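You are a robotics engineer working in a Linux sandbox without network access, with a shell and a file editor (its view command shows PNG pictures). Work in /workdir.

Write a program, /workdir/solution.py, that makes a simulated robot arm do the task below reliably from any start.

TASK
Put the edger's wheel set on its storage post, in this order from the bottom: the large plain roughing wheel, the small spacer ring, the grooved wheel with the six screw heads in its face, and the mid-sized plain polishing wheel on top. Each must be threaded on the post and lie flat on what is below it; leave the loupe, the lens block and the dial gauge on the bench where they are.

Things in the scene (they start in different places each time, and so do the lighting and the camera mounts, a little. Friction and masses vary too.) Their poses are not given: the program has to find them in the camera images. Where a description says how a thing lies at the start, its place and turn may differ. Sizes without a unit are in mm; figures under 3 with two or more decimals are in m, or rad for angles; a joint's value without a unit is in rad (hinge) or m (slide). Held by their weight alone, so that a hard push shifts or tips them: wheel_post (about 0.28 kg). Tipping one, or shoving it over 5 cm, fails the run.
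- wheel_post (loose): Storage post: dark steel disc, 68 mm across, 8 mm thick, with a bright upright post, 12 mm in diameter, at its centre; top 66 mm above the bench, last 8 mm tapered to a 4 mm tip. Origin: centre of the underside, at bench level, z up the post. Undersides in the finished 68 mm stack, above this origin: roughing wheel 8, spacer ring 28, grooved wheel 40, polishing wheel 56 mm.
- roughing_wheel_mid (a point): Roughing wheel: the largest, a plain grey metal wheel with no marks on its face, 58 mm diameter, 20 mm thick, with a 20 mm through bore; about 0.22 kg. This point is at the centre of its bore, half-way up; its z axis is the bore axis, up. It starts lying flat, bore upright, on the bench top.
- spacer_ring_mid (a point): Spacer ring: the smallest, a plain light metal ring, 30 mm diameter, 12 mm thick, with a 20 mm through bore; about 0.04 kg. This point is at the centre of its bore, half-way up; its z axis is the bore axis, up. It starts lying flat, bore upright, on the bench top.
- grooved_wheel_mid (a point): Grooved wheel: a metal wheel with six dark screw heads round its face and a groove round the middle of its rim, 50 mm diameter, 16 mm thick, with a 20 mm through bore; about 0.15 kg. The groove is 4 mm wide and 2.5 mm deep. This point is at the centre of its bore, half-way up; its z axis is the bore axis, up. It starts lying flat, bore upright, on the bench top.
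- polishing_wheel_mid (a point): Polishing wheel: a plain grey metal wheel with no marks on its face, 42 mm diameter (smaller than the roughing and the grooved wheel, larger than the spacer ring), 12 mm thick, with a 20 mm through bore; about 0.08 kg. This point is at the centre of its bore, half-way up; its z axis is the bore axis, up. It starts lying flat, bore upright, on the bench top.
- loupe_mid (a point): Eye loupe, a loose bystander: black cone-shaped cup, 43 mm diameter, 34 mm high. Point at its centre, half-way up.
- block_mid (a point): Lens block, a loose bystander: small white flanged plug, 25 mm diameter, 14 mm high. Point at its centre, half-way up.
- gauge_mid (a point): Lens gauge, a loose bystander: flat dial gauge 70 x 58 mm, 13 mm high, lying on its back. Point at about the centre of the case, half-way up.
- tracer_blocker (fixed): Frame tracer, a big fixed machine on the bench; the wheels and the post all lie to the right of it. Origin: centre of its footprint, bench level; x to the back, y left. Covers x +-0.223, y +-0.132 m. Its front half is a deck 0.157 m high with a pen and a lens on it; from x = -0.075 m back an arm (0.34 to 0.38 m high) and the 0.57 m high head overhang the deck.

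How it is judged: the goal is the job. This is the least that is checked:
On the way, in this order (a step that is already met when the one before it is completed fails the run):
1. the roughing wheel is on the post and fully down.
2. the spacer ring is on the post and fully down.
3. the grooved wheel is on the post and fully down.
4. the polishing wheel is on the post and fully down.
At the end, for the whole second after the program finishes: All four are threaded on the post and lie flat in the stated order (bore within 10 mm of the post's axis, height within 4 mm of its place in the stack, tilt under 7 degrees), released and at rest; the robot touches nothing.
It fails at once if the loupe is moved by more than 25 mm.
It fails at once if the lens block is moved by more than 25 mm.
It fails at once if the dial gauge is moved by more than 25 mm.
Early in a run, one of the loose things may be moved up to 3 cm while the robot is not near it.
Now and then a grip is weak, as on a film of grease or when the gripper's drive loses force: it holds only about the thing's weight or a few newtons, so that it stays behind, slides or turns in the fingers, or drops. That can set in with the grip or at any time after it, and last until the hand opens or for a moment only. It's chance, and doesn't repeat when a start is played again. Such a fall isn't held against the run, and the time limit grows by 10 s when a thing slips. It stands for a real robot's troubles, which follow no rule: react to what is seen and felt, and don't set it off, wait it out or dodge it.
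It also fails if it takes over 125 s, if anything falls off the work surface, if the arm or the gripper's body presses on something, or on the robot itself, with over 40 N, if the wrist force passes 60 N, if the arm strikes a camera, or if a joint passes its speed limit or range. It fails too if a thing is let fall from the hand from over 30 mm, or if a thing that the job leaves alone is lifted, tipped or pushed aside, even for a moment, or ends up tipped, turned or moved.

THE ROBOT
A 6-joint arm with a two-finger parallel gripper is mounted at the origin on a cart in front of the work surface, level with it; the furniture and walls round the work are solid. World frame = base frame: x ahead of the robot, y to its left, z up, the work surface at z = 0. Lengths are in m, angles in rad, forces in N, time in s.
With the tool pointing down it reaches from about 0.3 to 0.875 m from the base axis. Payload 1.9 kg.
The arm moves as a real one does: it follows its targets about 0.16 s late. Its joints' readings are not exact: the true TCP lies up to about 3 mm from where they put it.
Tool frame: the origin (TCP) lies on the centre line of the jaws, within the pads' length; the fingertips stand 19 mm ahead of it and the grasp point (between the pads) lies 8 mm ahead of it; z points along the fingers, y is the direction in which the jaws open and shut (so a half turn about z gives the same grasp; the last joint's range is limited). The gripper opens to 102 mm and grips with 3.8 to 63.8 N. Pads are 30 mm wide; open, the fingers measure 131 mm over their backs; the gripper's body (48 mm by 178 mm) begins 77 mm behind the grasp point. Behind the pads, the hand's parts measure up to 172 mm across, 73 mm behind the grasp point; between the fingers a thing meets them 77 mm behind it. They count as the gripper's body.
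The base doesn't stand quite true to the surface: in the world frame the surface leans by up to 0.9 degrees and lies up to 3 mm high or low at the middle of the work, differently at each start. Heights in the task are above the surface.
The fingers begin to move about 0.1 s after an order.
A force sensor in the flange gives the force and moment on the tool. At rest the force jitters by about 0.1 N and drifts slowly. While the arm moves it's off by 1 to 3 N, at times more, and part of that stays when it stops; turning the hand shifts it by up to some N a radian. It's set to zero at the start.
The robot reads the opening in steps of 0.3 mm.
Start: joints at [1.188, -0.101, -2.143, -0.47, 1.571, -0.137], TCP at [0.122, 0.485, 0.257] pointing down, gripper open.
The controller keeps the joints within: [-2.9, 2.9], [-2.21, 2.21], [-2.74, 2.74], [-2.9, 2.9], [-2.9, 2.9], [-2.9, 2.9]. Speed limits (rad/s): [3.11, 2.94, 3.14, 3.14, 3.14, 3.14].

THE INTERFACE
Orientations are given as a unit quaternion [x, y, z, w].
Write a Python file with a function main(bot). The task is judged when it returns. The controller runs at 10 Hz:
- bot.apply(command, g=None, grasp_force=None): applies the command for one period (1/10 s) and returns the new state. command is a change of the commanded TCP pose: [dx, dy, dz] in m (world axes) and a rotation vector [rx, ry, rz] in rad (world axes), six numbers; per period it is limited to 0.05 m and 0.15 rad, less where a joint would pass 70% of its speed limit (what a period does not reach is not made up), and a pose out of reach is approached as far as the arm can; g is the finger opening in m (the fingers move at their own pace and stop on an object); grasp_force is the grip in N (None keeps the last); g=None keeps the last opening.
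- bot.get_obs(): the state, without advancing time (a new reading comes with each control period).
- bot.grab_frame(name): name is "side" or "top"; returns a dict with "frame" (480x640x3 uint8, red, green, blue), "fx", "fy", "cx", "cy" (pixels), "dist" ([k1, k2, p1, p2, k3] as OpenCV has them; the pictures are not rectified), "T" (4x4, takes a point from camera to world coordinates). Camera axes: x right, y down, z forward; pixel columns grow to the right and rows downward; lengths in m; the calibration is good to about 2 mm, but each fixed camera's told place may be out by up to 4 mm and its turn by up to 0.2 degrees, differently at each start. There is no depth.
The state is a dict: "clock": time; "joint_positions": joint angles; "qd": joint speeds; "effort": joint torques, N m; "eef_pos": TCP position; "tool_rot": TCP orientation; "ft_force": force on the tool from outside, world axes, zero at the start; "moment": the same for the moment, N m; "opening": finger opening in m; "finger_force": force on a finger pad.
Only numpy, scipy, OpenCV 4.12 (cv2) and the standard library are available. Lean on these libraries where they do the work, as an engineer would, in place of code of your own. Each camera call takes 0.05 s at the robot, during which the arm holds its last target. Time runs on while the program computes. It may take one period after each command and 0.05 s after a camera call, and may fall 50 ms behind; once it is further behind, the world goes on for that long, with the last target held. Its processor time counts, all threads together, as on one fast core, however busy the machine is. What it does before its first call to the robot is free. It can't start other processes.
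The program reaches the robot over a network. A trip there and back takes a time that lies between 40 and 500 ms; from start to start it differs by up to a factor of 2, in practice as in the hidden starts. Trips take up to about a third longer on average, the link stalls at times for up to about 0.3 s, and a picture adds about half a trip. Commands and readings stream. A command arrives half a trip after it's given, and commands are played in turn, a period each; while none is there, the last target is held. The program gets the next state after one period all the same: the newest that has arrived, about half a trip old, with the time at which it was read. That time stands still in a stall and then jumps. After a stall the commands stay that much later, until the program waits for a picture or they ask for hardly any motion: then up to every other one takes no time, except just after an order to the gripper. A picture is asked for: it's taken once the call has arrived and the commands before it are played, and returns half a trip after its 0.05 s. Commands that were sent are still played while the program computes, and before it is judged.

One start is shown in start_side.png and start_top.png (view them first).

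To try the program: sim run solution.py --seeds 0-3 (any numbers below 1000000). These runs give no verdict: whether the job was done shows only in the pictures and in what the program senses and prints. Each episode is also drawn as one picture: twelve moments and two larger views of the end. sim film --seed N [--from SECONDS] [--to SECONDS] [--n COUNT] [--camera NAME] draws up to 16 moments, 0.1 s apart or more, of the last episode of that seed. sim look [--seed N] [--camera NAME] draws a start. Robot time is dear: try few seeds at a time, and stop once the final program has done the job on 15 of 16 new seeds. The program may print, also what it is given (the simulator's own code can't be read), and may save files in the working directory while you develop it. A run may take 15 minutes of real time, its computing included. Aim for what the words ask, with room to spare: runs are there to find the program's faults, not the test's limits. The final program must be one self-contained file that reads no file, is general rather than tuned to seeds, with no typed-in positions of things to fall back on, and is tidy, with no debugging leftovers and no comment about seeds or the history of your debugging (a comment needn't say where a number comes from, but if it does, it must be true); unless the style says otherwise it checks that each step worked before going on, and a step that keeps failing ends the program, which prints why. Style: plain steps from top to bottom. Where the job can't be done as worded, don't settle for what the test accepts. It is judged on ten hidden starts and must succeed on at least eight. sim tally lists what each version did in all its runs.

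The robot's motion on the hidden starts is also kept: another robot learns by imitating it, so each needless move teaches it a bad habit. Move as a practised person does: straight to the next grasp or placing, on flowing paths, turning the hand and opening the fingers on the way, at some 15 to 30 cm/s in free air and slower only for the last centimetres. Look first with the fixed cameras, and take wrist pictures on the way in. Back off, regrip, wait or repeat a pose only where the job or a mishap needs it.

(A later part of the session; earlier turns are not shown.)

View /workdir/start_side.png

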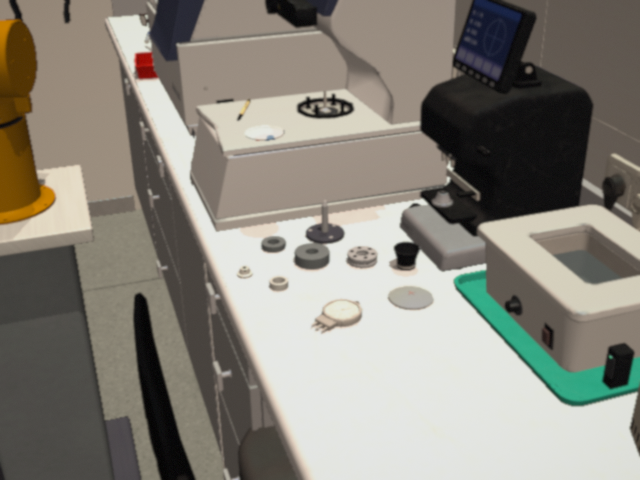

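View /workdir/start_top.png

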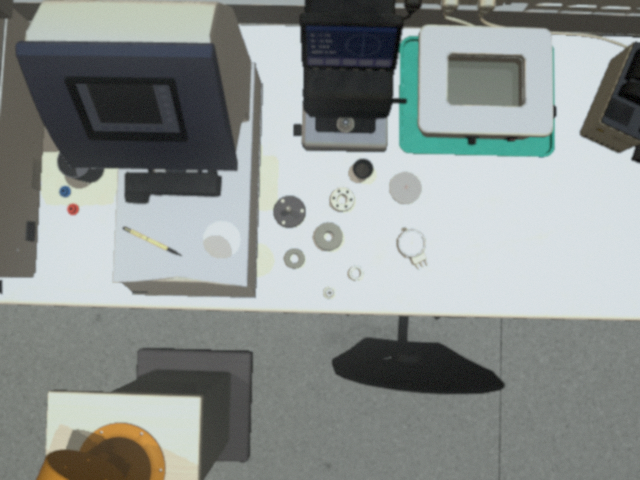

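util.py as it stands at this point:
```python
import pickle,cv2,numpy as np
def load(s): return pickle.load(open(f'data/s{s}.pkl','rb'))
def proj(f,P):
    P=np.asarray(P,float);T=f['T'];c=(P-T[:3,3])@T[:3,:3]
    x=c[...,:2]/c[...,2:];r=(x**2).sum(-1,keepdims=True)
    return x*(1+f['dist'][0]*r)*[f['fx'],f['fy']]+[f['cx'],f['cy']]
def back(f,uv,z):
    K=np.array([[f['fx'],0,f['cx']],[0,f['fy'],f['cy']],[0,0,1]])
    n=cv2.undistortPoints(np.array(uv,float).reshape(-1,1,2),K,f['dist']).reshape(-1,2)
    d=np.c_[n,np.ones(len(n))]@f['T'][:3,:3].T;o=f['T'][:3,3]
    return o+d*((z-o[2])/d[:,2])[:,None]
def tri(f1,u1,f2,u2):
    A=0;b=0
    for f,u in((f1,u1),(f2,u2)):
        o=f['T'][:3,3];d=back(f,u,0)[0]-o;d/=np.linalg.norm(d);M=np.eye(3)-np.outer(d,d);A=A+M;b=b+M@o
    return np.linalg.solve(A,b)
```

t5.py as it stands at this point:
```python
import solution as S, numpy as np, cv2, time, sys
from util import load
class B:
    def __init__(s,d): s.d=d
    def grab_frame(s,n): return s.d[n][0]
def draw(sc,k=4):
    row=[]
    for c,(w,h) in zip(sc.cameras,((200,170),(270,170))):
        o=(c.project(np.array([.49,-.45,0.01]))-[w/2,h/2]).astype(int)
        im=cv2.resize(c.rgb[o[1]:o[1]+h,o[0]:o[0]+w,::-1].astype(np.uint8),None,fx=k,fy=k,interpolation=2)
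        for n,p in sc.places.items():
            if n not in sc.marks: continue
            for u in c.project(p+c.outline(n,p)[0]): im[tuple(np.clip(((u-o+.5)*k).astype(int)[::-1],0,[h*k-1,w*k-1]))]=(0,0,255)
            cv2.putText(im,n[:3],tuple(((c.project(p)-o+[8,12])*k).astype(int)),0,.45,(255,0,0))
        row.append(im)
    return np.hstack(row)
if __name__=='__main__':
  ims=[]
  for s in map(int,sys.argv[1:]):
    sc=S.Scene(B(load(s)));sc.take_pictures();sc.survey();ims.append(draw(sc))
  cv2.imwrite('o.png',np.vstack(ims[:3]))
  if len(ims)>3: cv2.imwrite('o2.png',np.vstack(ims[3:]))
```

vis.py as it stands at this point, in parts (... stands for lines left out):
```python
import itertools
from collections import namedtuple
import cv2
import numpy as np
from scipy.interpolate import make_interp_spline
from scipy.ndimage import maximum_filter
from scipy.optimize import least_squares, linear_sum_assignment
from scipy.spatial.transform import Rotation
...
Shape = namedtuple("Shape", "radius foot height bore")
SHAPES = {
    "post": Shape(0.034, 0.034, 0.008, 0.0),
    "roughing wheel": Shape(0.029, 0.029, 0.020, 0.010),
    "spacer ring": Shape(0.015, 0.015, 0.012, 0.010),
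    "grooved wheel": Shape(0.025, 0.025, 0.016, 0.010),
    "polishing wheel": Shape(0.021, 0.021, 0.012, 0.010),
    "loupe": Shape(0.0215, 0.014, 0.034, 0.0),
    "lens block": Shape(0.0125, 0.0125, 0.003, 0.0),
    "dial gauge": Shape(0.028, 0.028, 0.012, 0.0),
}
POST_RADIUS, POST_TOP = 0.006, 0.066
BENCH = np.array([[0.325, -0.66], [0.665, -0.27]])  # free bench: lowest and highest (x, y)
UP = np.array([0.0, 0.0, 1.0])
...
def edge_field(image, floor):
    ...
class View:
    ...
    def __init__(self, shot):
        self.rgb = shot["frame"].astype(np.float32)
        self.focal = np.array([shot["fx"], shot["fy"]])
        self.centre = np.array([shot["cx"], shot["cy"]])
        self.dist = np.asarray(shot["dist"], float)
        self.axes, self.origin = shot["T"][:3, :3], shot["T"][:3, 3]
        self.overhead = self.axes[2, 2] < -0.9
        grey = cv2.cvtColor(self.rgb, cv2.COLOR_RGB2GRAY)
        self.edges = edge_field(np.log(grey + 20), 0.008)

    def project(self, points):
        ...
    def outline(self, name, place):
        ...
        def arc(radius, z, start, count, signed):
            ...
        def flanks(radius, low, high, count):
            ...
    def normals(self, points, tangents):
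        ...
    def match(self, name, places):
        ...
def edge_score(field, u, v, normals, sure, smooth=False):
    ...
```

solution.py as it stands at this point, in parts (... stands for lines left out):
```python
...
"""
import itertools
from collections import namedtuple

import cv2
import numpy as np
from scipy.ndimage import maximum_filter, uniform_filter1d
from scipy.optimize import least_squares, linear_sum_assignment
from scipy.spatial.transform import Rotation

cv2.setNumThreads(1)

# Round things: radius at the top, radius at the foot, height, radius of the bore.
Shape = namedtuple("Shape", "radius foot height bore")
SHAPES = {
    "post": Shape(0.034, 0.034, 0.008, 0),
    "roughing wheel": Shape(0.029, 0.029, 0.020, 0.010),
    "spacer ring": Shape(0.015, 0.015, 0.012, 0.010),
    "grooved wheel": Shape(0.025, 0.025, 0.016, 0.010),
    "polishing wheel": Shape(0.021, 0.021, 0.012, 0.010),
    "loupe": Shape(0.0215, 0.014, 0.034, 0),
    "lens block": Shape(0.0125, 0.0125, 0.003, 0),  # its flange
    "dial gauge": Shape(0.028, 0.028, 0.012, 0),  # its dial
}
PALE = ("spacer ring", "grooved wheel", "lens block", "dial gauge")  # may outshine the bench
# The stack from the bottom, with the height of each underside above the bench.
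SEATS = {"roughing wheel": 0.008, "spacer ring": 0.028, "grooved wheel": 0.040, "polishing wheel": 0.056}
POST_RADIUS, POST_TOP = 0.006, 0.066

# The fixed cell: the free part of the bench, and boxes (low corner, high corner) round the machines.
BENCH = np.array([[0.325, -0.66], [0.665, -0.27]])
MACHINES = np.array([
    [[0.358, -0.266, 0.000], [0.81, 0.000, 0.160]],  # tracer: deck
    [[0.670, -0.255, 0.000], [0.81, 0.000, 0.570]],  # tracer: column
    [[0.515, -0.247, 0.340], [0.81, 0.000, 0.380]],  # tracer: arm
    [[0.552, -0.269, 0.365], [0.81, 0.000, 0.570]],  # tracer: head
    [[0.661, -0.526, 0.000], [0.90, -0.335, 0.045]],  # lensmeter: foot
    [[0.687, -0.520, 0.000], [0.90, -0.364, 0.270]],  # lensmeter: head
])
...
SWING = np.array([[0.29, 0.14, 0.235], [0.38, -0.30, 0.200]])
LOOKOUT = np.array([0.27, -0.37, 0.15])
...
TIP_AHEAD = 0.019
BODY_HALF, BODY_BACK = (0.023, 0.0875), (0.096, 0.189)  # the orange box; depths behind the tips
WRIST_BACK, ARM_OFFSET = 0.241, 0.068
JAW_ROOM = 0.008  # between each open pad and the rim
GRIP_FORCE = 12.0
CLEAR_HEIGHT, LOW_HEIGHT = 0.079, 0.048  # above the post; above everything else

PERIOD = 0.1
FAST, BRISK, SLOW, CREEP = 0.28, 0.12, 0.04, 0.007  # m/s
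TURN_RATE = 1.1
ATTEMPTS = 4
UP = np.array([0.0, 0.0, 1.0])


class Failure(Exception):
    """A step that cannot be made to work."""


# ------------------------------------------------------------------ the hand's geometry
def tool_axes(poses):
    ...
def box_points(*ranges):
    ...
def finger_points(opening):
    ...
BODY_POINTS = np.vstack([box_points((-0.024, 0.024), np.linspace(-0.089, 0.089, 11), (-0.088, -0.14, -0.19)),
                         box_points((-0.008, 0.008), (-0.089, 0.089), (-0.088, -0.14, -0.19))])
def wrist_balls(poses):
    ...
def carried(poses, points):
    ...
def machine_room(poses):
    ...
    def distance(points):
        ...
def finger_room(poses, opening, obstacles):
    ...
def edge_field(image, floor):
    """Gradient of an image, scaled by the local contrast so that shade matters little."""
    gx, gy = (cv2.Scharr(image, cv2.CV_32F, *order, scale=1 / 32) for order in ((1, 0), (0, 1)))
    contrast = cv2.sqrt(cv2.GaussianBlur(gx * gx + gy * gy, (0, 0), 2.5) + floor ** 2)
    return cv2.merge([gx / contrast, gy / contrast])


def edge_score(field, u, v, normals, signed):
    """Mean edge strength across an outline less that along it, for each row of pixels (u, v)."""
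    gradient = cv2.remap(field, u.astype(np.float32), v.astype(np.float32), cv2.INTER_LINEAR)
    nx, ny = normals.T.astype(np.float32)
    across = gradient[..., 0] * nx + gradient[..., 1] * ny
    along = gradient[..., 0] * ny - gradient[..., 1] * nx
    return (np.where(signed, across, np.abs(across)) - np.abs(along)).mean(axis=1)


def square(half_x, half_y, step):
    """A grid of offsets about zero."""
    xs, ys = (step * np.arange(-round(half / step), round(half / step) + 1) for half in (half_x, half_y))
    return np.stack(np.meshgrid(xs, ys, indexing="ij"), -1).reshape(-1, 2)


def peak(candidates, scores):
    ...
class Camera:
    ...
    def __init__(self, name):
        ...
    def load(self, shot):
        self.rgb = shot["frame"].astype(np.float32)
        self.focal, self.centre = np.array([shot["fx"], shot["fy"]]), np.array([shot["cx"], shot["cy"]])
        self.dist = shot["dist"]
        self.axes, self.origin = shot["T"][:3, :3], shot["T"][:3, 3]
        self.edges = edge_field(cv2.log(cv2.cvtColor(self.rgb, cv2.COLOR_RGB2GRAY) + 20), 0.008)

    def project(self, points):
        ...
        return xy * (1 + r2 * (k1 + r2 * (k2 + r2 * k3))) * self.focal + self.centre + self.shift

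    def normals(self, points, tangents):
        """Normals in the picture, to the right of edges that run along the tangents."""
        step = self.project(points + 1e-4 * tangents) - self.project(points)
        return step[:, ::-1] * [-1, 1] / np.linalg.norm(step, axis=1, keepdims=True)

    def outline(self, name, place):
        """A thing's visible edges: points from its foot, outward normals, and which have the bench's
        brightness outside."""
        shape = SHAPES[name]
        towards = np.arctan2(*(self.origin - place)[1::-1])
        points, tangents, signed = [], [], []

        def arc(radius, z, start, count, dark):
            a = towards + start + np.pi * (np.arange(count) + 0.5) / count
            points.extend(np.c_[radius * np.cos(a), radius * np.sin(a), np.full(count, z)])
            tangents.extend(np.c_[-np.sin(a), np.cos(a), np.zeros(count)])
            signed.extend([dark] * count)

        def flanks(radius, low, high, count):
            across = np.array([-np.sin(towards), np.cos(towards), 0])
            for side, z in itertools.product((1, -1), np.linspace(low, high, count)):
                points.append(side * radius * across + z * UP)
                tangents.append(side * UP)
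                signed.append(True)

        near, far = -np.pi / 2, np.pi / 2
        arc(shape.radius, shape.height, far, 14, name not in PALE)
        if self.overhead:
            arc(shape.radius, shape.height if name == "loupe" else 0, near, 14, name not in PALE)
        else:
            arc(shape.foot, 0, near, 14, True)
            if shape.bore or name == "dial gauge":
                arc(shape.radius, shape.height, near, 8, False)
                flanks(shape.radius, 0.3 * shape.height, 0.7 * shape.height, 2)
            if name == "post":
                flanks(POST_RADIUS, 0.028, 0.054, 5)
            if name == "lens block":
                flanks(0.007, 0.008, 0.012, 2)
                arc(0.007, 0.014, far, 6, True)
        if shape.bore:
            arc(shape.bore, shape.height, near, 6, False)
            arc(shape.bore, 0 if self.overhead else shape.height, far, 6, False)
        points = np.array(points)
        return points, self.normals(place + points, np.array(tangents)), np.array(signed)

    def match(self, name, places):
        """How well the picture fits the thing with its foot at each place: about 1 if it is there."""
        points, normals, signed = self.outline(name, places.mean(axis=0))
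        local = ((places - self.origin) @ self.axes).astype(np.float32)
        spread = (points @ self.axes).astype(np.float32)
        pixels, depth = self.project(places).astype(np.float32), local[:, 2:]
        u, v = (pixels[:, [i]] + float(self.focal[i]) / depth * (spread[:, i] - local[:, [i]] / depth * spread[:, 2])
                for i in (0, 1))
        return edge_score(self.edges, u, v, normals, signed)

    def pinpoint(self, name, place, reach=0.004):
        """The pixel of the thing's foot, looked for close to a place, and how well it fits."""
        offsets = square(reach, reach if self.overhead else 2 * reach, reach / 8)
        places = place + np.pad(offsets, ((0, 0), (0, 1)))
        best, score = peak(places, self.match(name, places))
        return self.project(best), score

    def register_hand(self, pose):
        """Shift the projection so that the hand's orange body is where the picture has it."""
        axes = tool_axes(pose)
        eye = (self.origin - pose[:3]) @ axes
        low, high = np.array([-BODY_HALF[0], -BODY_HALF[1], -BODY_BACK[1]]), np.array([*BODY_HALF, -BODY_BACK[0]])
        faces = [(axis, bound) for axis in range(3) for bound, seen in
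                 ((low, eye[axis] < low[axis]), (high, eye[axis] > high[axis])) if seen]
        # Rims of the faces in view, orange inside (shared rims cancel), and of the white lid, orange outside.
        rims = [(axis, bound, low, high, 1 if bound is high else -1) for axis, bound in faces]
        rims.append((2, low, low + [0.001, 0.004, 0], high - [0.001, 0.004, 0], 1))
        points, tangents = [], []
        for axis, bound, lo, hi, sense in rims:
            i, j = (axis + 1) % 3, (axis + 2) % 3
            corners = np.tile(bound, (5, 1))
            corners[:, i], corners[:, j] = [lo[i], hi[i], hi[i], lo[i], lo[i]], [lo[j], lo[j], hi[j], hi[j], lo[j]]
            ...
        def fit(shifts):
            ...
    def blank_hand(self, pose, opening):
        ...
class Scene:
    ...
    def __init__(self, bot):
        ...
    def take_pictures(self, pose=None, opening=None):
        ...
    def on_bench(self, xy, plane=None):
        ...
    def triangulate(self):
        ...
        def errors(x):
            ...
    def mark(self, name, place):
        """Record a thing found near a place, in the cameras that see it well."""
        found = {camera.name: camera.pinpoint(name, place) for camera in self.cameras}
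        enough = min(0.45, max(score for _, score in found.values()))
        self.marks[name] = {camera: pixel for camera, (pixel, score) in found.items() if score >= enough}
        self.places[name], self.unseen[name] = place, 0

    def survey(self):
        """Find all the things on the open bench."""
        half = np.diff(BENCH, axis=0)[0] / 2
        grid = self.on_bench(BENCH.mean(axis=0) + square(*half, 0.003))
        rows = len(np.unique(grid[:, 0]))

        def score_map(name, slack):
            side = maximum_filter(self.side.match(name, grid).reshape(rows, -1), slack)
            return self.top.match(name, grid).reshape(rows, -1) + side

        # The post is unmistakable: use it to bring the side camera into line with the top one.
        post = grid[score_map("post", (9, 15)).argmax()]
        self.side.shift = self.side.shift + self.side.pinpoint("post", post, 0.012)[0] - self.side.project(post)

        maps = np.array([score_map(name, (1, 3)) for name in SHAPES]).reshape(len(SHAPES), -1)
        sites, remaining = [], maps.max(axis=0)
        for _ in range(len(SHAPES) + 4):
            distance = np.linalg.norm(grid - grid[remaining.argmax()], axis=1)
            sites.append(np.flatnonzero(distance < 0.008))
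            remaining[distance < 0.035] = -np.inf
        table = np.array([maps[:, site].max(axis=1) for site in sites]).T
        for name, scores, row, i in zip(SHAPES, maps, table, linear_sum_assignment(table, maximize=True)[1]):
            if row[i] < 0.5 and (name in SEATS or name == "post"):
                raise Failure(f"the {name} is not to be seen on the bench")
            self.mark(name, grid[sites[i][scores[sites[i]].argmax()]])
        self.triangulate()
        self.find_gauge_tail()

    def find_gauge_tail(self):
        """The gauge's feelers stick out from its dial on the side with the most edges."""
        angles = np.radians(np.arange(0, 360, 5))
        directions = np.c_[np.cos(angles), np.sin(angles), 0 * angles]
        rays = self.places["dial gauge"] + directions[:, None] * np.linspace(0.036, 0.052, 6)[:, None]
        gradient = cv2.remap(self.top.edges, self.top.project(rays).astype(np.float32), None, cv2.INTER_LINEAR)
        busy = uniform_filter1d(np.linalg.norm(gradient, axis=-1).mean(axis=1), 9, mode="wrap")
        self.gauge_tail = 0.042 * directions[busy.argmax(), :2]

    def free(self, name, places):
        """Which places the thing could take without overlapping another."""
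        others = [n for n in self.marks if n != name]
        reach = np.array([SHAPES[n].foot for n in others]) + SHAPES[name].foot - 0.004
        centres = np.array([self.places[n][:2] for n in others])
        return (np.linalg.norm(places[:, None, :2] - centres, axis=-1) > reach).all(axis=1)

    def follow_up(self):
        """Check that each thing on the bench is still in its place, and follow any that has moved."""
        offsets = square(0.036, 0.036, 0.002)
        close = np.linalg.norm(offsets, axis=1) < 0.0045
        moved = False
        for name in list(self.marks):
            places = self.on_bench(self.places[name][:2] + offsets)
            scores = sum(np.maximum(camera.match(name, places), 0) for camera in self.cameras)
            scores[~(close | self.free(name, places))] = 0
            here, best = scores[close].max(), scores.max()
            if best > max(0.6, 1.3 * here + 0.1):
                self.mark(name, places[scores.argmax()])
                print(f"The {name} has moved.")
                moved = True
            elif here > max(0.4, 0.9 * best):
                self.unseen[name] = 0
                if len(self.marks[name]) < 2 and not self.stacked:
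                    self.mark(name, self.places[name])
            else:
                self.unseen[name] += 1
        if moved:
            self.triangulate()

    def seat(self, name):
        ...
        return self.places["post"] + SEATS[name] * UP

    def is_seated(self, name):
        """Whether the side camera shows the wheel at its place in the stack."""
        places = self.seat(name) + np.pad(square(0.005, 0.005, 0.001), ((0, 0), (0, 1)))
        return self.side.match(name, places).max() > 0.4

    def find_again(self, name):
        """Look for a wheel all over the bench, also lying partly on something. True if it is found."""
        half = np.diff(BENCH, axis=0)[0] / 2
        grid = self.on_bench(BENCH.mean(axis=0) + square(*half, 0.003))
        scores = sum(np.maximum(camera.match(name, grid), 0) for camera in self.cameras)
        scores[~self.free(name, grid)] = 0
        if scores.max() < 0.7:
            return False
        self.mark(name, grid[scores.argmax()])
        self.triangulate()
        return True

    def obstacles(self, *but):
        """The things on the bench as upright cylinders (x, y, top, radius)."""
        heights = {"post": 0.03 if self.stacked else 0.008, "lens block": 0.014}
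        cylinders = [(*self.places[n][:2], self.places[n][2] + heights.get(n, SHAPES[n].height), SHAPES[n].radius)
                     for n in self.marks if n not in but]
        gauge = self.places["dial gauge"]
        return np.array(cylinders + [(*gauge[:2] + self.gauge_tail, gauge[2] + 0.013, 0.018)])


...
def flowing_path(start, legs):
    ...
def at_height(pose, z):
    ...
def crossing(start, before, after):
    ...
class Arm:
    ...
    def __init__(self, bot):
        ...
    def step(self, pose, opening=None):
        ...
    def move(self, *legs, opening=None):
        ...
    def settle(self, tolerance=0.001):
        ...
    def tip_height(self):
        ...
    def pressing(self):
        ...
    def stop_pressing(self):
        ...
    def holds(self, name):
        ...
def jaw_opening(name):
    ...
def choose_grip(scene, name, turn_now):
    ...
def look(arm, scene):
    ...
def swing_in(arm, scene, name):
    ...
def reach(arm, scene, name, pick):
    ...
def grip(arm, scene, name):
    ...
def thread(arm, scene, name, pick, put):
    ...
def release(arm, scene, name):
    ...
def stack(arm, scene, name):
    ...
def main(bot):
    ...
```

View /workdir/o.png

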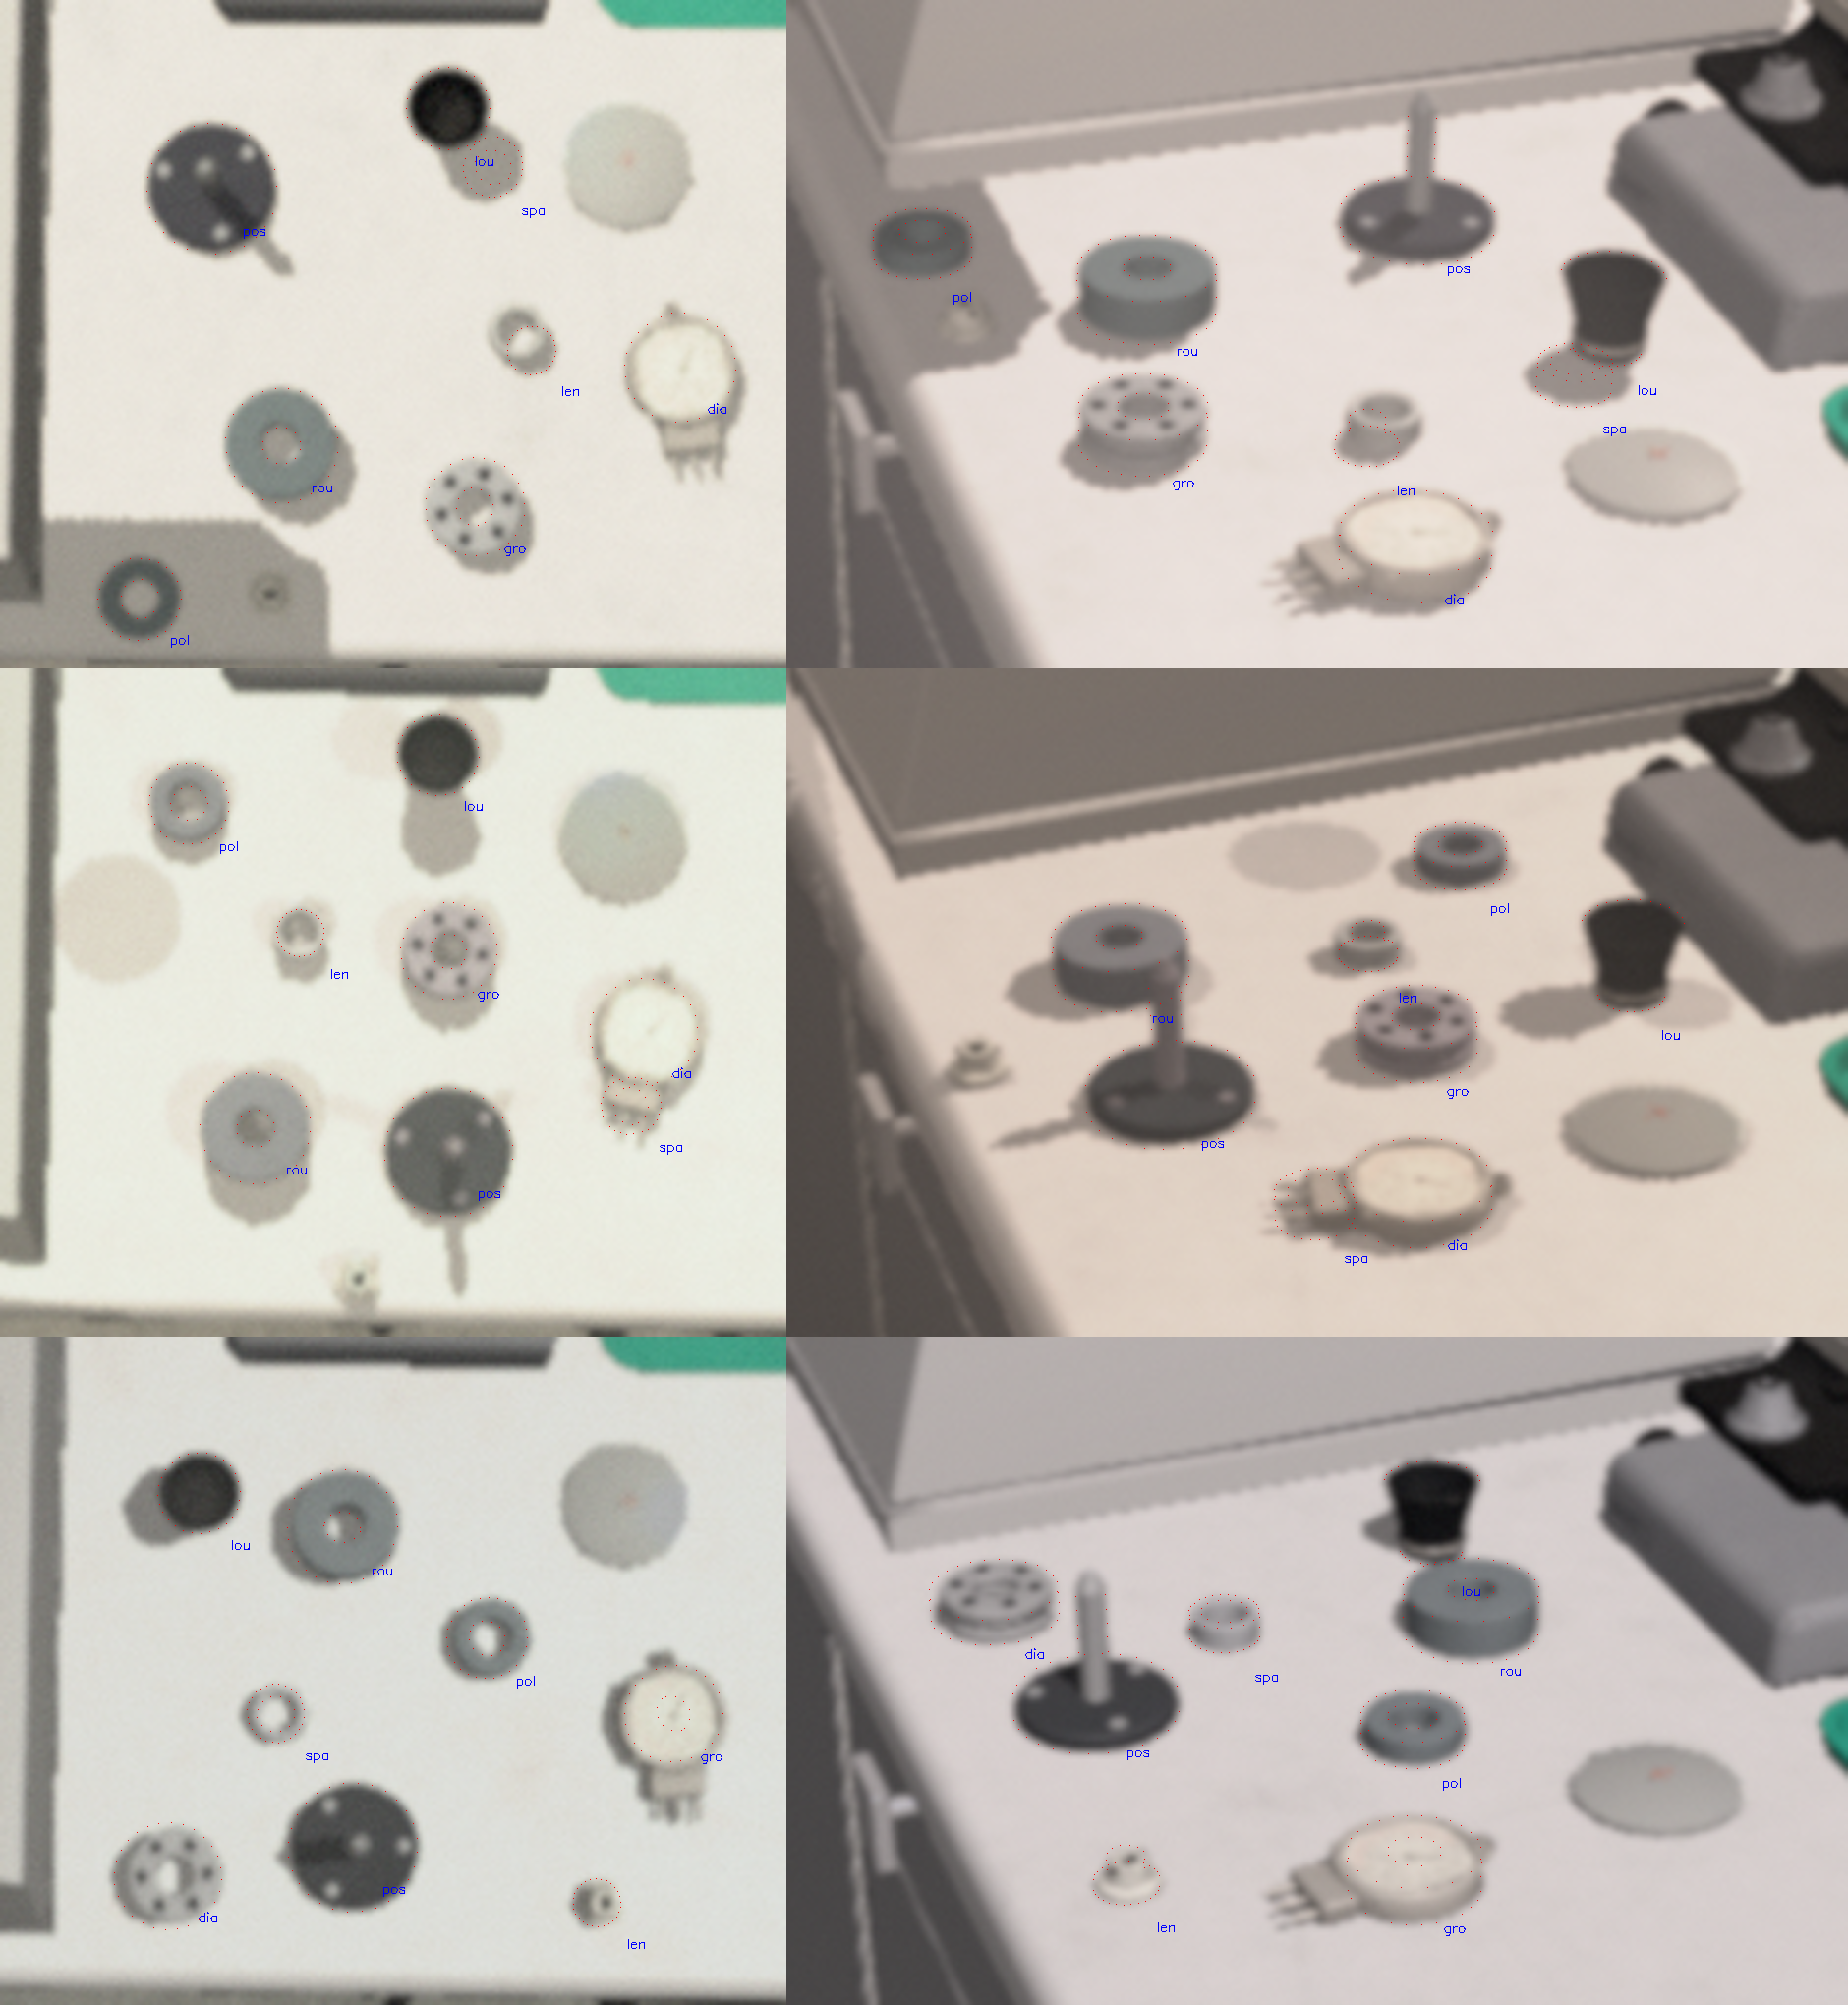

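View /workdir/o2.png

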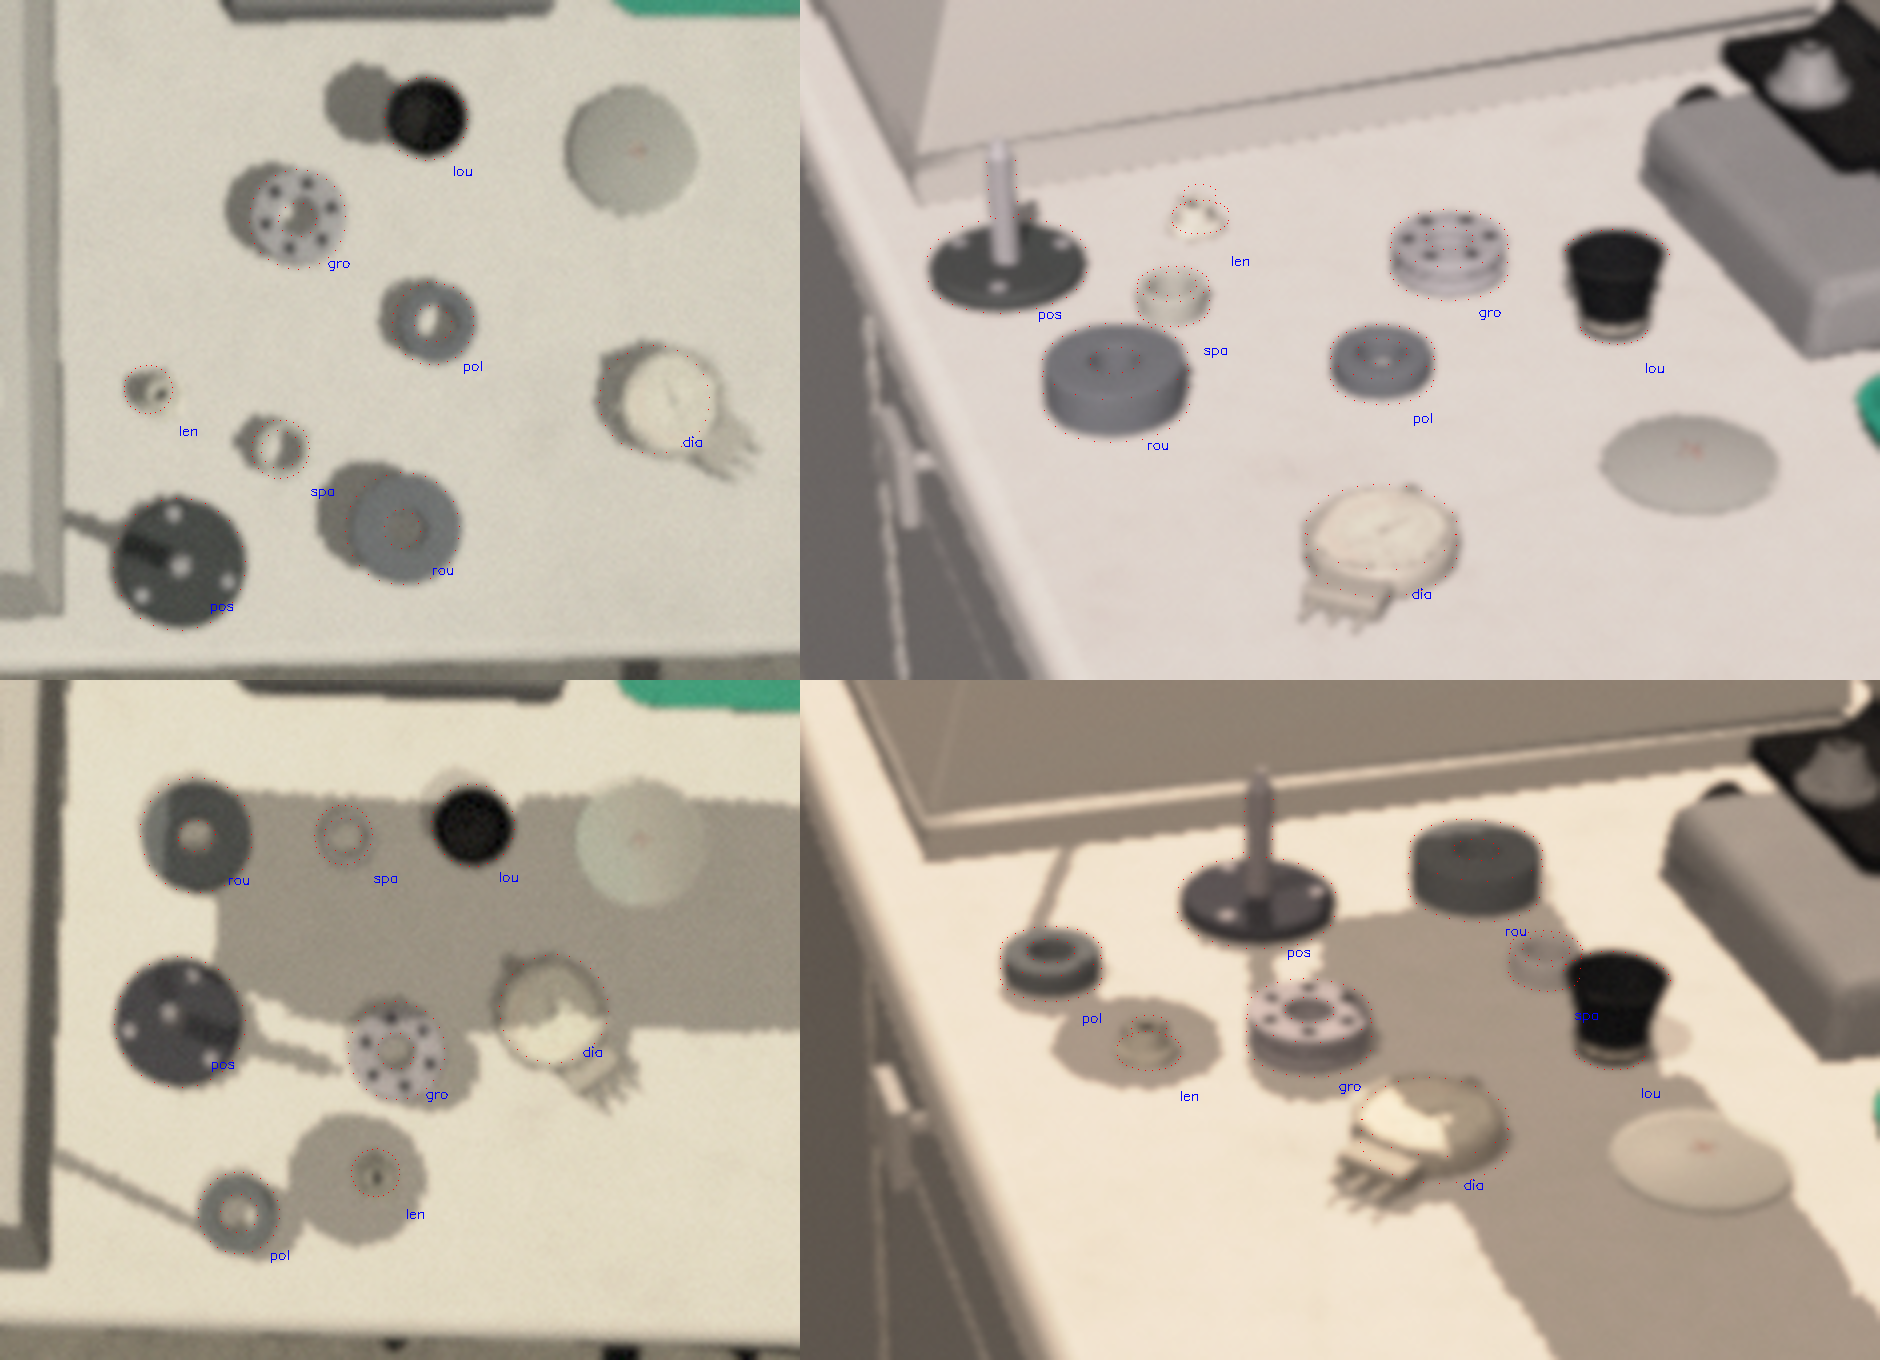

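```bash
cd /workdir; cat > gt.py <<'E'
import solution as S, numpy as np, pickle
from util import load
from t5 import B
G={}
for s in range(40):
    sc=S.Scene(B(load(s)));sc.take_pictures();sc.survey();P=dict(sc.places)
    o=(sc.top.project(np.array([.49,-.45,0.01]))-[100,85]).astype(int)
    def at(u,v,z):
        g=sc.on_bench(S.BENCH.mean(0)+S.square(.17,.2,.001));px=np.array([u,v])*1880/1848/4-.5+o
        return g[np.linalg.norm(sc.top.project(g+[0,0,z])-px,axis=1).argmin()]
    if s==11: P['spacer ring']=at(517,333,.012);P['lens block']=at(270,593,.014)
    if s==25: P['spacer ring']=at(300,930-668,.012);P['lens block']=at(358,1279-668,.014)
    if s==30: P['grooved wheel'],P['dial gauge']=P['dial gauge'],P['grooved wheel']
    G[s]=(P,sc.side.shift,sc.plane)
pickle.dump(G,open('gt.pkl','wb'))
E
python3 gt.py
cat > tune.py <<'E'
import solution as S, numpy as np, pickle, cv2, itertools
from util import load
from t5 import B
from scipy.optimize import minimize
from scipy.special import logsumexp
np.set_printoptions(precision=2,suppress=True,linewidth=200)
G=pickle.load(open('gt.pkl','rb'));n='spacer ring'
def feats(c,places,F):
    tw=np.arctan2(*(c.origin-places.mean(0))[1::-1]);out=[]
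    near,far=-np.pi/2,np.pi/2
    arcs=[(.015,.012,far),(.015,0,near),(.015,.012,near),(.01,.012,near),(.01,.012,far)]
    for r,z,st in arcs:
        a=tw+st+np.pi*(np.arange(10)+.5)/10;p=np.c_[r*np.cos(a),r*np.sin(a),0*a+z];N=c.normals(places.mean(0)+p,np.c_[-np.sin(a),np.cos(a),0*a])
        g=cv2.remap(F,c.project(places[:,None]+p).astype(np.float32),None,1)
        ac=(g*N).sum(-1);al=g[...,0]*N[:,1]-g[...,1]*N[:,0]
        out+=[ac.mean(1),abs(ac).mean(1),abs(al).mean(1)]
    return np.array(out,np.float32).T
scs={}
for s in G:
    sc=S.Scene(B(load(s)));sc.take_pictures();sc.places,sc.side.shift,sc.plane=G[s];sc.marks={k:0 for k in sc.places if k!='lens block'};scs[s]=sc
for sharp,sig in [(0,2.5),(0,1.2),(2,2.5),(2,1.2)]:
    D=[]
    for s,sc in scs.items():
        g=sc.on_bench(sc.places[n][:2]+S.square(.3,.3,.002));g=g[((g[:,:2]>S.BENCH[0]+.015)&(g[:,:2]<S.BENCH[1]-.015)).all(1)];g=g[sc.free(n,g)]
        d=np.linalg.norm(g-sc.places[n],axis=1);X=[]
        Fs=[]
        for c in sc.cameras:
            im=cv2.cvtColor(c.rgb,cv2.COLOR_RGB2GRAY);im=im+sharp*(0.5 if c.overhead else 1)*(im-cv2.GaussianBlur(im,(0,0),1.));im=np.log(np.maximum(im,0)+20)
            gx,gy=(cv2.Scharr(im,cv2.CV_32F,*o,scale=1/32) for o in((1,0),(0,1)));k=np.sqrt(cv2.GaussianBlur(gx*gx+gy*gy,(0,0),sig)+(.008*(1+sharp/4))**2)
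            Fs.append(np.dstack([gx/k,gy/k]))
        X=np.hstack([feats(c,g,F) for c,F in zip(sc.cameras,Fs)])
        k=(d<.012)|(X[:,[1,4,16,19]].sum(1)>1.2);D.append((X[k],d[k]))
    def L(w):
        l=.3*w@w;gr=.6*w
        for X,d in D:
            z=X@w;p=d<.0025;a,b=logsumexp(z),logsumexp(z[p]);l+=a-b;gr=gr+np.exp(z-a)@X-np.exp(z[p]-b)@X[p]
        return l,gr
    r=minimize(L,np.zeros(30),jac=True,method='L-BFGS-B');w=r.x
    m=np.array([(X@w)[d<.004].max()-(X@w)[d>.01].max() for X,d in D]);e=np.array([d[(X@w).argmax()] for X,d in D])
    print(sharp,sig,r.fun,np.sort(m)[:6],np.argsort(m)[:6],np.sort(e)[-6:]*1e3,np.median([(X@w).max() for X,d in D]));print(w.reshape(2,15))
E
python3 tune.py
```

```text
0 2.5 15.768159776664122 [3.01 3.71 4.28 5.55 5.95 6.05] [20 23 25 31 32  9] [0. 0. 2. 2. 2. 2.] 18.05210199405494
[[ 0.82  0.4  -0.13  1.5   0.71 -0.04  0.44  0.15 -0.05 -0.42  0.17 -0.41  0.71  0.15 -0.48]
 [ 0.92  0.86 -0.26  1.56  1.51 -0.27 -1.53  1.09  0.25  1.93  0.82 -0.73  1.85  1.74 -0.68]]
0 1.2 18.468898883785013 [2.5  4.34 4.44 4.75 5.05 5.14] [20 32 23 25  9 31] [0.   2.   2.   2.   2.   2.83] 16.4053758787504
[[ 0.93  0.33 -0.13  1.58  0.71 -0.06  0.49  0.13 -0.05 -0.6   0.02 -0.46  0.56 -0.06 -0.53]
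 [ 1.14  1.05 -0.25  1.67  1.54 -0.37 -1.72  1.14  0.24  2.3   0.92 -0.89  1.73  1.59 -0.79]]
2 2.5 13.748190603805126 [3.11 3.82 4.87 5.93 6.31 6.46] [20 23 25 31 32 11] [2. 2. 2. 2. 2. 2.] 16.79484842820664
[[ 0.67  0.22 -0.03  1.58  0.55  0.01  0.48  0.1  -0.03 -0.26  0.24 -0.29  0.67  0.31 -0.38]
 [ 0.93  0.74 -0.22  1.61  1.28 -0.16 -1.5   1.15  0.15  1.75  0.89 -0.63  1.82  1.63 -0.45]]
2 1.2 15.987898373678828 [3.7  4.54 4.72 5.36 5.48 5.7 ] [20 32 23 25  9 12] [2.   2.   2.   2.   2.   2.83] 15.35092170599579
[[ 0.76  0.09 -0.01  1.65  0.52  0.01  0.54  0.07 -0.02 -0.38  0.07 -0.32  0.57  0.19 -0.42]
 [ 1.23  0.88 -0.2   1.83  1.36 -0.21 -1.56  1.17  0.15  1.98  0.94 -0.81  1.82  1.61 -0.56]]
```

```bash
cd /workdir; python3 - <<'E'
s=open('solution.py').read()
def rep(a,b):
    global s
    assert s.count(a)==1,a
    s=s.replace(a,b)
def between(a,b,new):
    global s
    i=s.index(a);j=s.index(b,i);s=s[:i]+new+s[j:]
between('# Round things','# The stack from','''# Round things, the plainest to see first: radius at the top and at the foot, height, radius of the bore.
Shape = namedtuple("Shape", "radius foot height bore")
SHAPES = {
    "post": Shape(0.034, 0.034, 0.008, 0),  # its disc
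    "roughing wheel": Shape(0.029, 0.029, 0.020, 0.010),
    "grooved wheel": Shape(0.025, 0.025, 0.016, 0.010),
    "loupe": Shape(0.0215, 0.014, 0.034, 0),
    "polishing wheel": Shape(0.021, 0.021, 0.012, 0.010),
    "dial gauge": Shape(0.028, 0.028, 0.012, 0),  # its dial
    "spacer ring": Shape(0.015, 0.015, 0.012, 0.010),
    "lens block": Shape(0.0125, 0.0125, 0.003, 0),  # its flange
}
PALE = ("spacer ring", "grooved wheel", "lens block", "dial gauge")  # faint against the bench from above
SCREW_CIRCLE = 0.0175
''')
between('def edge_score','def square','')
rep('''        self.edges = edge_field(cv2.log(cv2.cvtColor(self.rgb, cv2.COLOR_RGB2GRAY) + 20), 0.008)
''','''        grey = cv2.cvtColor(self.rgb, cv2.COLOR_RGB2GRAY)
        self.shade = cv2.log(np.maximum(2.5 * grey - 1.5 * cv2.GaussianBlur(grey, (0, 0), 1.0), 0) + 20)
        self.edges = edge_field(self.shade, 0.012)
''')
between('    def outline','    def pinpoint','''    def outline(self, name, place):
        """A thing's visible edges: points from its foot, and normals in the picture towards the side
        that is usually the brighter."""
        shape = SHAPES[name]
        towards = np.arctan2(*(self.origin - place)[1::-1])
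        points, tangents = [], []

        def arc(radius, z, start, count, outwards=1):
            a = towards + start + np.pi * (np.arange(count) + 0.5) / count
            points.extend(np.c_[radius * np.cos(a), radius * np.sin(a), np.full(count, z)])
            tangents.extend(outwards * np.c_[-np.sin(a), np.cos(a), np.zeros(count)])

        def flanks(radius, heights):
            across = np.array([-np.sin(towards), np.cos(towards), 0])
            for side, z in itertools.product((1, -1), heights):
                points.append(side * radius * across + z * UP)
                tangents.append(side * UP)

        near, far = -np.pi / 2, np.pi / 2
        arc(shape.radius, shape.height, far, 10)
        if self.overhead:
            arc(shape.radius, shape.height if name == "loupe" else 0, near, 10)
        else:
            arc(shape.foot, 0, near, 12)
            if shape.bore:
                arc(shape.radius, shape.height, near, 8, -1)
                arc(shape.bore, shape.height, near, 8)
                arc(shape.bore, shape.height, far, 8)
                flanks(shape.radius, [shape.height / 2])
            elif name == "post":
                flanks(POST_RADIUS, np.linspace(0.028, 0.054, 5))
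            elif name == "loupe":
                flanks(0.017, [0.016, 0.018])
        if name == "dial gauge":
            arc(0.024, shape.height, near, 10, -1)
            arc(0.024, shape.height, far, 10, -1)
        if name == "lens block":  # the dark hole in its top
            arc(0.0027, 0.014, near, 6)
            arc(0.0027, 0.014, far, 6)
        points = np.array(points)
        return points, self.normals(place + points, np.array(tangents)).astype(np.float32)

    def sample(self, field, places, points):
        """A field's values at the same points round each place."""
        local = ((places - self.origin) @ self.axes).astype(np.float32)
        spread = (points @ self.axes).astype(np.float32)
        pixels, depth = self.project(places).astype(np.float32), local[:, 2:]
        u, v = (pixels[:, [i]] + float(self.focal[i]) / depth * (spread[:, i] - local[:, [i]] / depth * spread[:, 2])
                for i in (0, 1))
        return cv2.remap(field, u, v, cv2.INTER_LINEAR)

    def match(self, name, places):
        """How well the picture fits the thing with its foot at each place: about 1 if it is there."""
        points, normals = self.outline(name, places.mean(axis=0))
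        gradient = self.sample(self.edges, places, points)
        across = gradient[..., 0] * normals[:, 0] + gradient[..., 1] * normals[:, 1]
        along = gradient[..., 0] * normals[:, 1] - gradient[..., 1] * normals[:, 0]
        score = (np.maximum(across, 0.15 * across) - 0.4 * np.abs(along)).mean(axis=1)
        if name == "grooved wheel":  # six dark screw heads: a sixfold ripple round the face
            a = np.arange(24) * np.pi / 12
            ring = self.sample(self.shade, places, np.c_[SCREW_CIRCLE * np.cos(a), SCREW_CIRCLE * np.sin(a),
                                                         np.full(24, SHAPES[name].height)])
            ripple = np.hypot((ring[:, 0::4] - ring[:, 2::4]).mean(axis=1), (ring[:, 1::4] - ring[:, 3::4]).mean(axis=1))
            score = 0.6 * score + 0.3 * ripple / (ring.std(axis=1) + 0.05)
        return 0.6 * score if self.overhead and name == "spacer ring" else score

''')
between('    def survey','    def find_gauge_tail','''    def bench_grid(self):
        return self.on_bench(BENCH.mean(axis=0) + square(*np.diff(BENCH, axis=0)[0] / 2, 0.004))

    def match(self, name, places):
        return sum(np.maximum(camera.match(name, places), 0) for camera in self.cameras)

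    def search(self, name):
        """The best fit for a thing on the free part of the bench, and its score."""
        grid = self.bench_grid()
        grid = grid[self.free(name, grid)]
        best = grid[np.argsort(self.match(name, grid))[-25:]]
        places = (best[:, None] + box_points(*[(-0.0015, 0, 0.0015)] * 3)).reshape(-1, 3)
        scores = self.match(name, places)
        return places[scores.argmax()], scores.max()

    def survey(self):
        """Find all the things on the open bench."""
        # The post is unmistakable: use it to bring the side camera into line with the top one.
        grid = self.bench_grid()
        rows = len(np.unique(grid[:, 0]))
        nearby = maximum_filter(self.side.match("post", grid).reshape(rows, -1), (7, 11)).ravel()
        post = grid[(self.top.match("post", grid) + 2 * nearby).argmax()]
        self.side.shift = self.side.pinpoint("post", post, 0.012)[0] - self.side.project(post)
        self.side.shift -= self.side.project(self.top.pinpoint("post", post)[1]) - self.side.project(post)
        for name in SHAPES:
            place, score = self.search(name)
            if score < FOUND and (name in SEATS or name == "post"):
                raise Failure(f"the {name} is not to be seen on the bench")
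            self.mark(name, place)
            if name == "dial gauge":
                self.find_gauge_tail()
        self.triangulate()

''')
rep('''        self.side.shift = self.side.pinpoint("post", post, 0.012)[0] - self.side.project(post)
        self.side.shift -= self.side.project(self.top.pinpoint("post", post)[1]) - self.side.project(post)
''','''        from_above, from_side = (camera.pinpoint("post", post, 0.012)[0] for camera in self.cameras)
        self.side.shift = self.side.project(from_side) - self.side.project(from_above)
''')
rep('''The pixel of the thing's foot, looked for close to a place, and how well it fits."""''','''The best fit for a thing close to a place and level with it, and its score."""''')
rep('''        best, score = peak(places, self.match(name, places))
        return self.project(best), score
''','''        return peak(places, self.match(name, places))
''')
rep("{camera.name: camera.pinpoint(name, place) for","{camera: camera.pinpoint(name, place) for")
rep("{camera: pixel for camera, (pixel, score) in found.items() if score >= enough}","{camera.name: camera.project(best) for camera, (best, score) in found.items()\n                            if score >= enough}")
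between('    def free(','    def follow_up','''    def free(self, name, places):
        """Which places the thing could take without overlapping another."""
        x, y, _, radius = self.obstacles(name).T
        return (np.hypot(places[:, [0]] - x, places[:, [1]] - y) > radius + SHAPES[name].foot - 0.008).all(axis=1)

''')
rep('''        gauge = self.places["dial gauge"]
        return np.array(cylinders + [(*gauge[:2] + self.gauge_tail, gauge[2] + 0.013, 0.018)])
''','''        if "dial gauge" in self.marks and "dial gauge" not in but:
            gauge = self.places["dial gauge"]
            cylinders.append((*gauge[:2] + self.gauge_tail, gauge[2] + 0.013, 0.018))
        return np.array(cylinders).reshape(-1, 4)
''')
rep("scores = sum(np.maximum(camera.match(name, places), 0) for camera in self.cameras)\n            scores[~(","scores = self.match(name, places)\n            scores[~(")
between('    def find_again','    def obstacles','')
rep("ATTEMPTS = 4\n","ATTEMPTS = 4\nFOUND = 0.6\n")
rep(", linear_sum_assignment","")
open('solution.py','w').write(s)
E
cat > t6.py <<'E'
import solution as S, numpy as np, pickle,time
from util import load
from t5 import B
np.set_printoptions(precision=2,suppress=True,linewidth=200)
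G=pickle.load(open('gt.pkl','rb'));T={n:[] for n in S.SHAPES};res=[];tt=[]
for s in range(40):
    sc=S.Scene(B(load(s)));t=time.process_time();sc.take_pictures()
    o=sc.search
    def search(n):
        global t
        r=o(n);t0=time.process_time();g=sc.bench_grid();g=g[sc.free(n,g)&(np.linalg.norm(g-r[0],axis=1)>.015)]
        T[n].append((r[1],sc.match(n,g).max(),*[c.pinpoint(n,r[0])[1] for c in sc.cameras]));t+=time.process_time()-t0;return r
    sc.search=search;sc.survey();tt.append(time.process_time()-t)
    for n in S.SHAPES:
        e=np.linalg.norm((sc.places[n]-G[s][0][n])[:2])*1e3
        if e>2.5: print(s,n,e.round(1))
    res.append([np.r_[[c.project(sc.places[n])-sc.marks[n].get(c.name,np.nan) for c in sc.cameras]].ravel() for n in S.SHAPES])
for n in T:
    a=np.array(T[n]);print(n,'min',a.min(0),'med',np.median(a,0),'max false %.2f'%a[:,1].max(),'margins',np.sort(a[:,0]-a[:,1])[:4],np.argsort(a[:,0]-a[:,1])[:4])
res=np.array(res);print(np.c_[np.nanmean(res,0),np.nanstd(res,0),np.nanmax(abs(res),0)],np.median(tt))
E
python3 t6.py
```

```text
2 grooved wheel 3.3
2 dial gauge 3.1
4 dial gauge 3.7
5 loupe 178.7
5 polishing wheel 184.1
5 spacer ring 3.2
6 dial gauge 2.7
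7 dial gauge 3.3
8 dial gauge 2.9
9 dial gauge 2.9
12 dial gauge 2.8
13 loupe 284.5
13 polishing wheel 290.6
17 dial gauge 2.8
19 dial gauge 2.6
20 dial gauge 6.4
20 spacer ring 3.0
20 lens block 8.0
21 lens block 3.0
23 dial gauge 3.8
23 lens block 2.7
27 dial gauge 3.5
28 dial gauge 4.0
30 grooved wheel 4.3
30 dial gauge 3.7
30 lens block 3.1
31 dial gauge 2.9
33 dial gauge 3.2
33 lens block 3.0
34 dial gauge 2.8
36 dial gauge 3.3
38 lens block 5.6
39 dial gauge 3.3
post min [2.42 1.28 1.39 0.85] med [2.61 1.53 1.53 1.1 ] max false 1.93 margins [0.64 0.67 0.69 0.71] [18 16  2  3]
roughing wheel min [2.06 0.75 1.13 0.83] med [2.7  0.96 1.59 1.22] max false 1.16 margins [1.09 1.19 1.32 1.36] [20 30 23 25]
grooved wheel min [1.85 0.6  0.7  1.01] med [2.14 0.69 1.   1.22] max false 1.06 margins [1.02 1.07 1.15 1.16] [31 20 28  6]
loupe min [1.77 1.1  1.12 0.66] med [2.42 1.69 1.25 1.17] max false 2.26 margins [0.26 0.3  0.31 0.37] [ 5  3 39  0]
polishing wheel min [1.37 0.65 1.05 0.36] med [2.58 0.77 1.65 1.05] max false 1.29 margins [0.59 0.94 1.1  1.1 ] [ 5 20 13 25]
dial gauge min [1.23 0.41 0.55 0.71] med [1.52 0.55 0.67 0.97] max false 0.73 margins [0.57 0.7  0.72 0.73] [23 32 24 20]
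spacer ring min [1.04 0.42 0.37 0.63] med [1.4  0.5  0.59 0.96] max false 0.76 margins [0.46 0.48 0.53 0.56] [25 11 23 32]
lens block min [1.24 0.52 0.54 0.33] med [1.78 0.63 0.89 1.01] max false 0.86 margins [0.44 0.63 0.63 0.79] [11 38 20 25]
[[-0.08 -0.02  0.    0.18  0.09  0.04  0.03  0.24  0.25  0.11  0.06  0.87]
 [ 0.03 -0.05 -0.04 -0.04  0.09  0.21  0.14  0.14  0.23  0.53  0.3   0.46]
 [-0.03 -0.14 -0.03  0.04  0.24  0.29  0.06  0.13  0.48  1.11  0.16  0.36]
 [ 0.08 -0.02 -0.04 -0.02  0.11  0.3   0.19  0.62  0.42  0.71  0.43  3.77]
 [-0.01 -0.06 -0.04  0.05  0.07  0.14  0.11  0.1   0.23  0.36  0.24  0.24]
 [ 0.26 -0.22 -0.19 -0.23  0.21  0.27  0.17  0.29  0.62  0.94  0.62  0.95]
 [ 0.18 -0.46 -0.06 -0.02  0.5   0.78  0.12  0.25  1.55  1.98  0.23  1.03]
 [-0.06  0.06  0.05  0.07  0.17  0.17  0.15  0.26  0.43  0.39  0.36  1.01]] 0.20605124400000285
```

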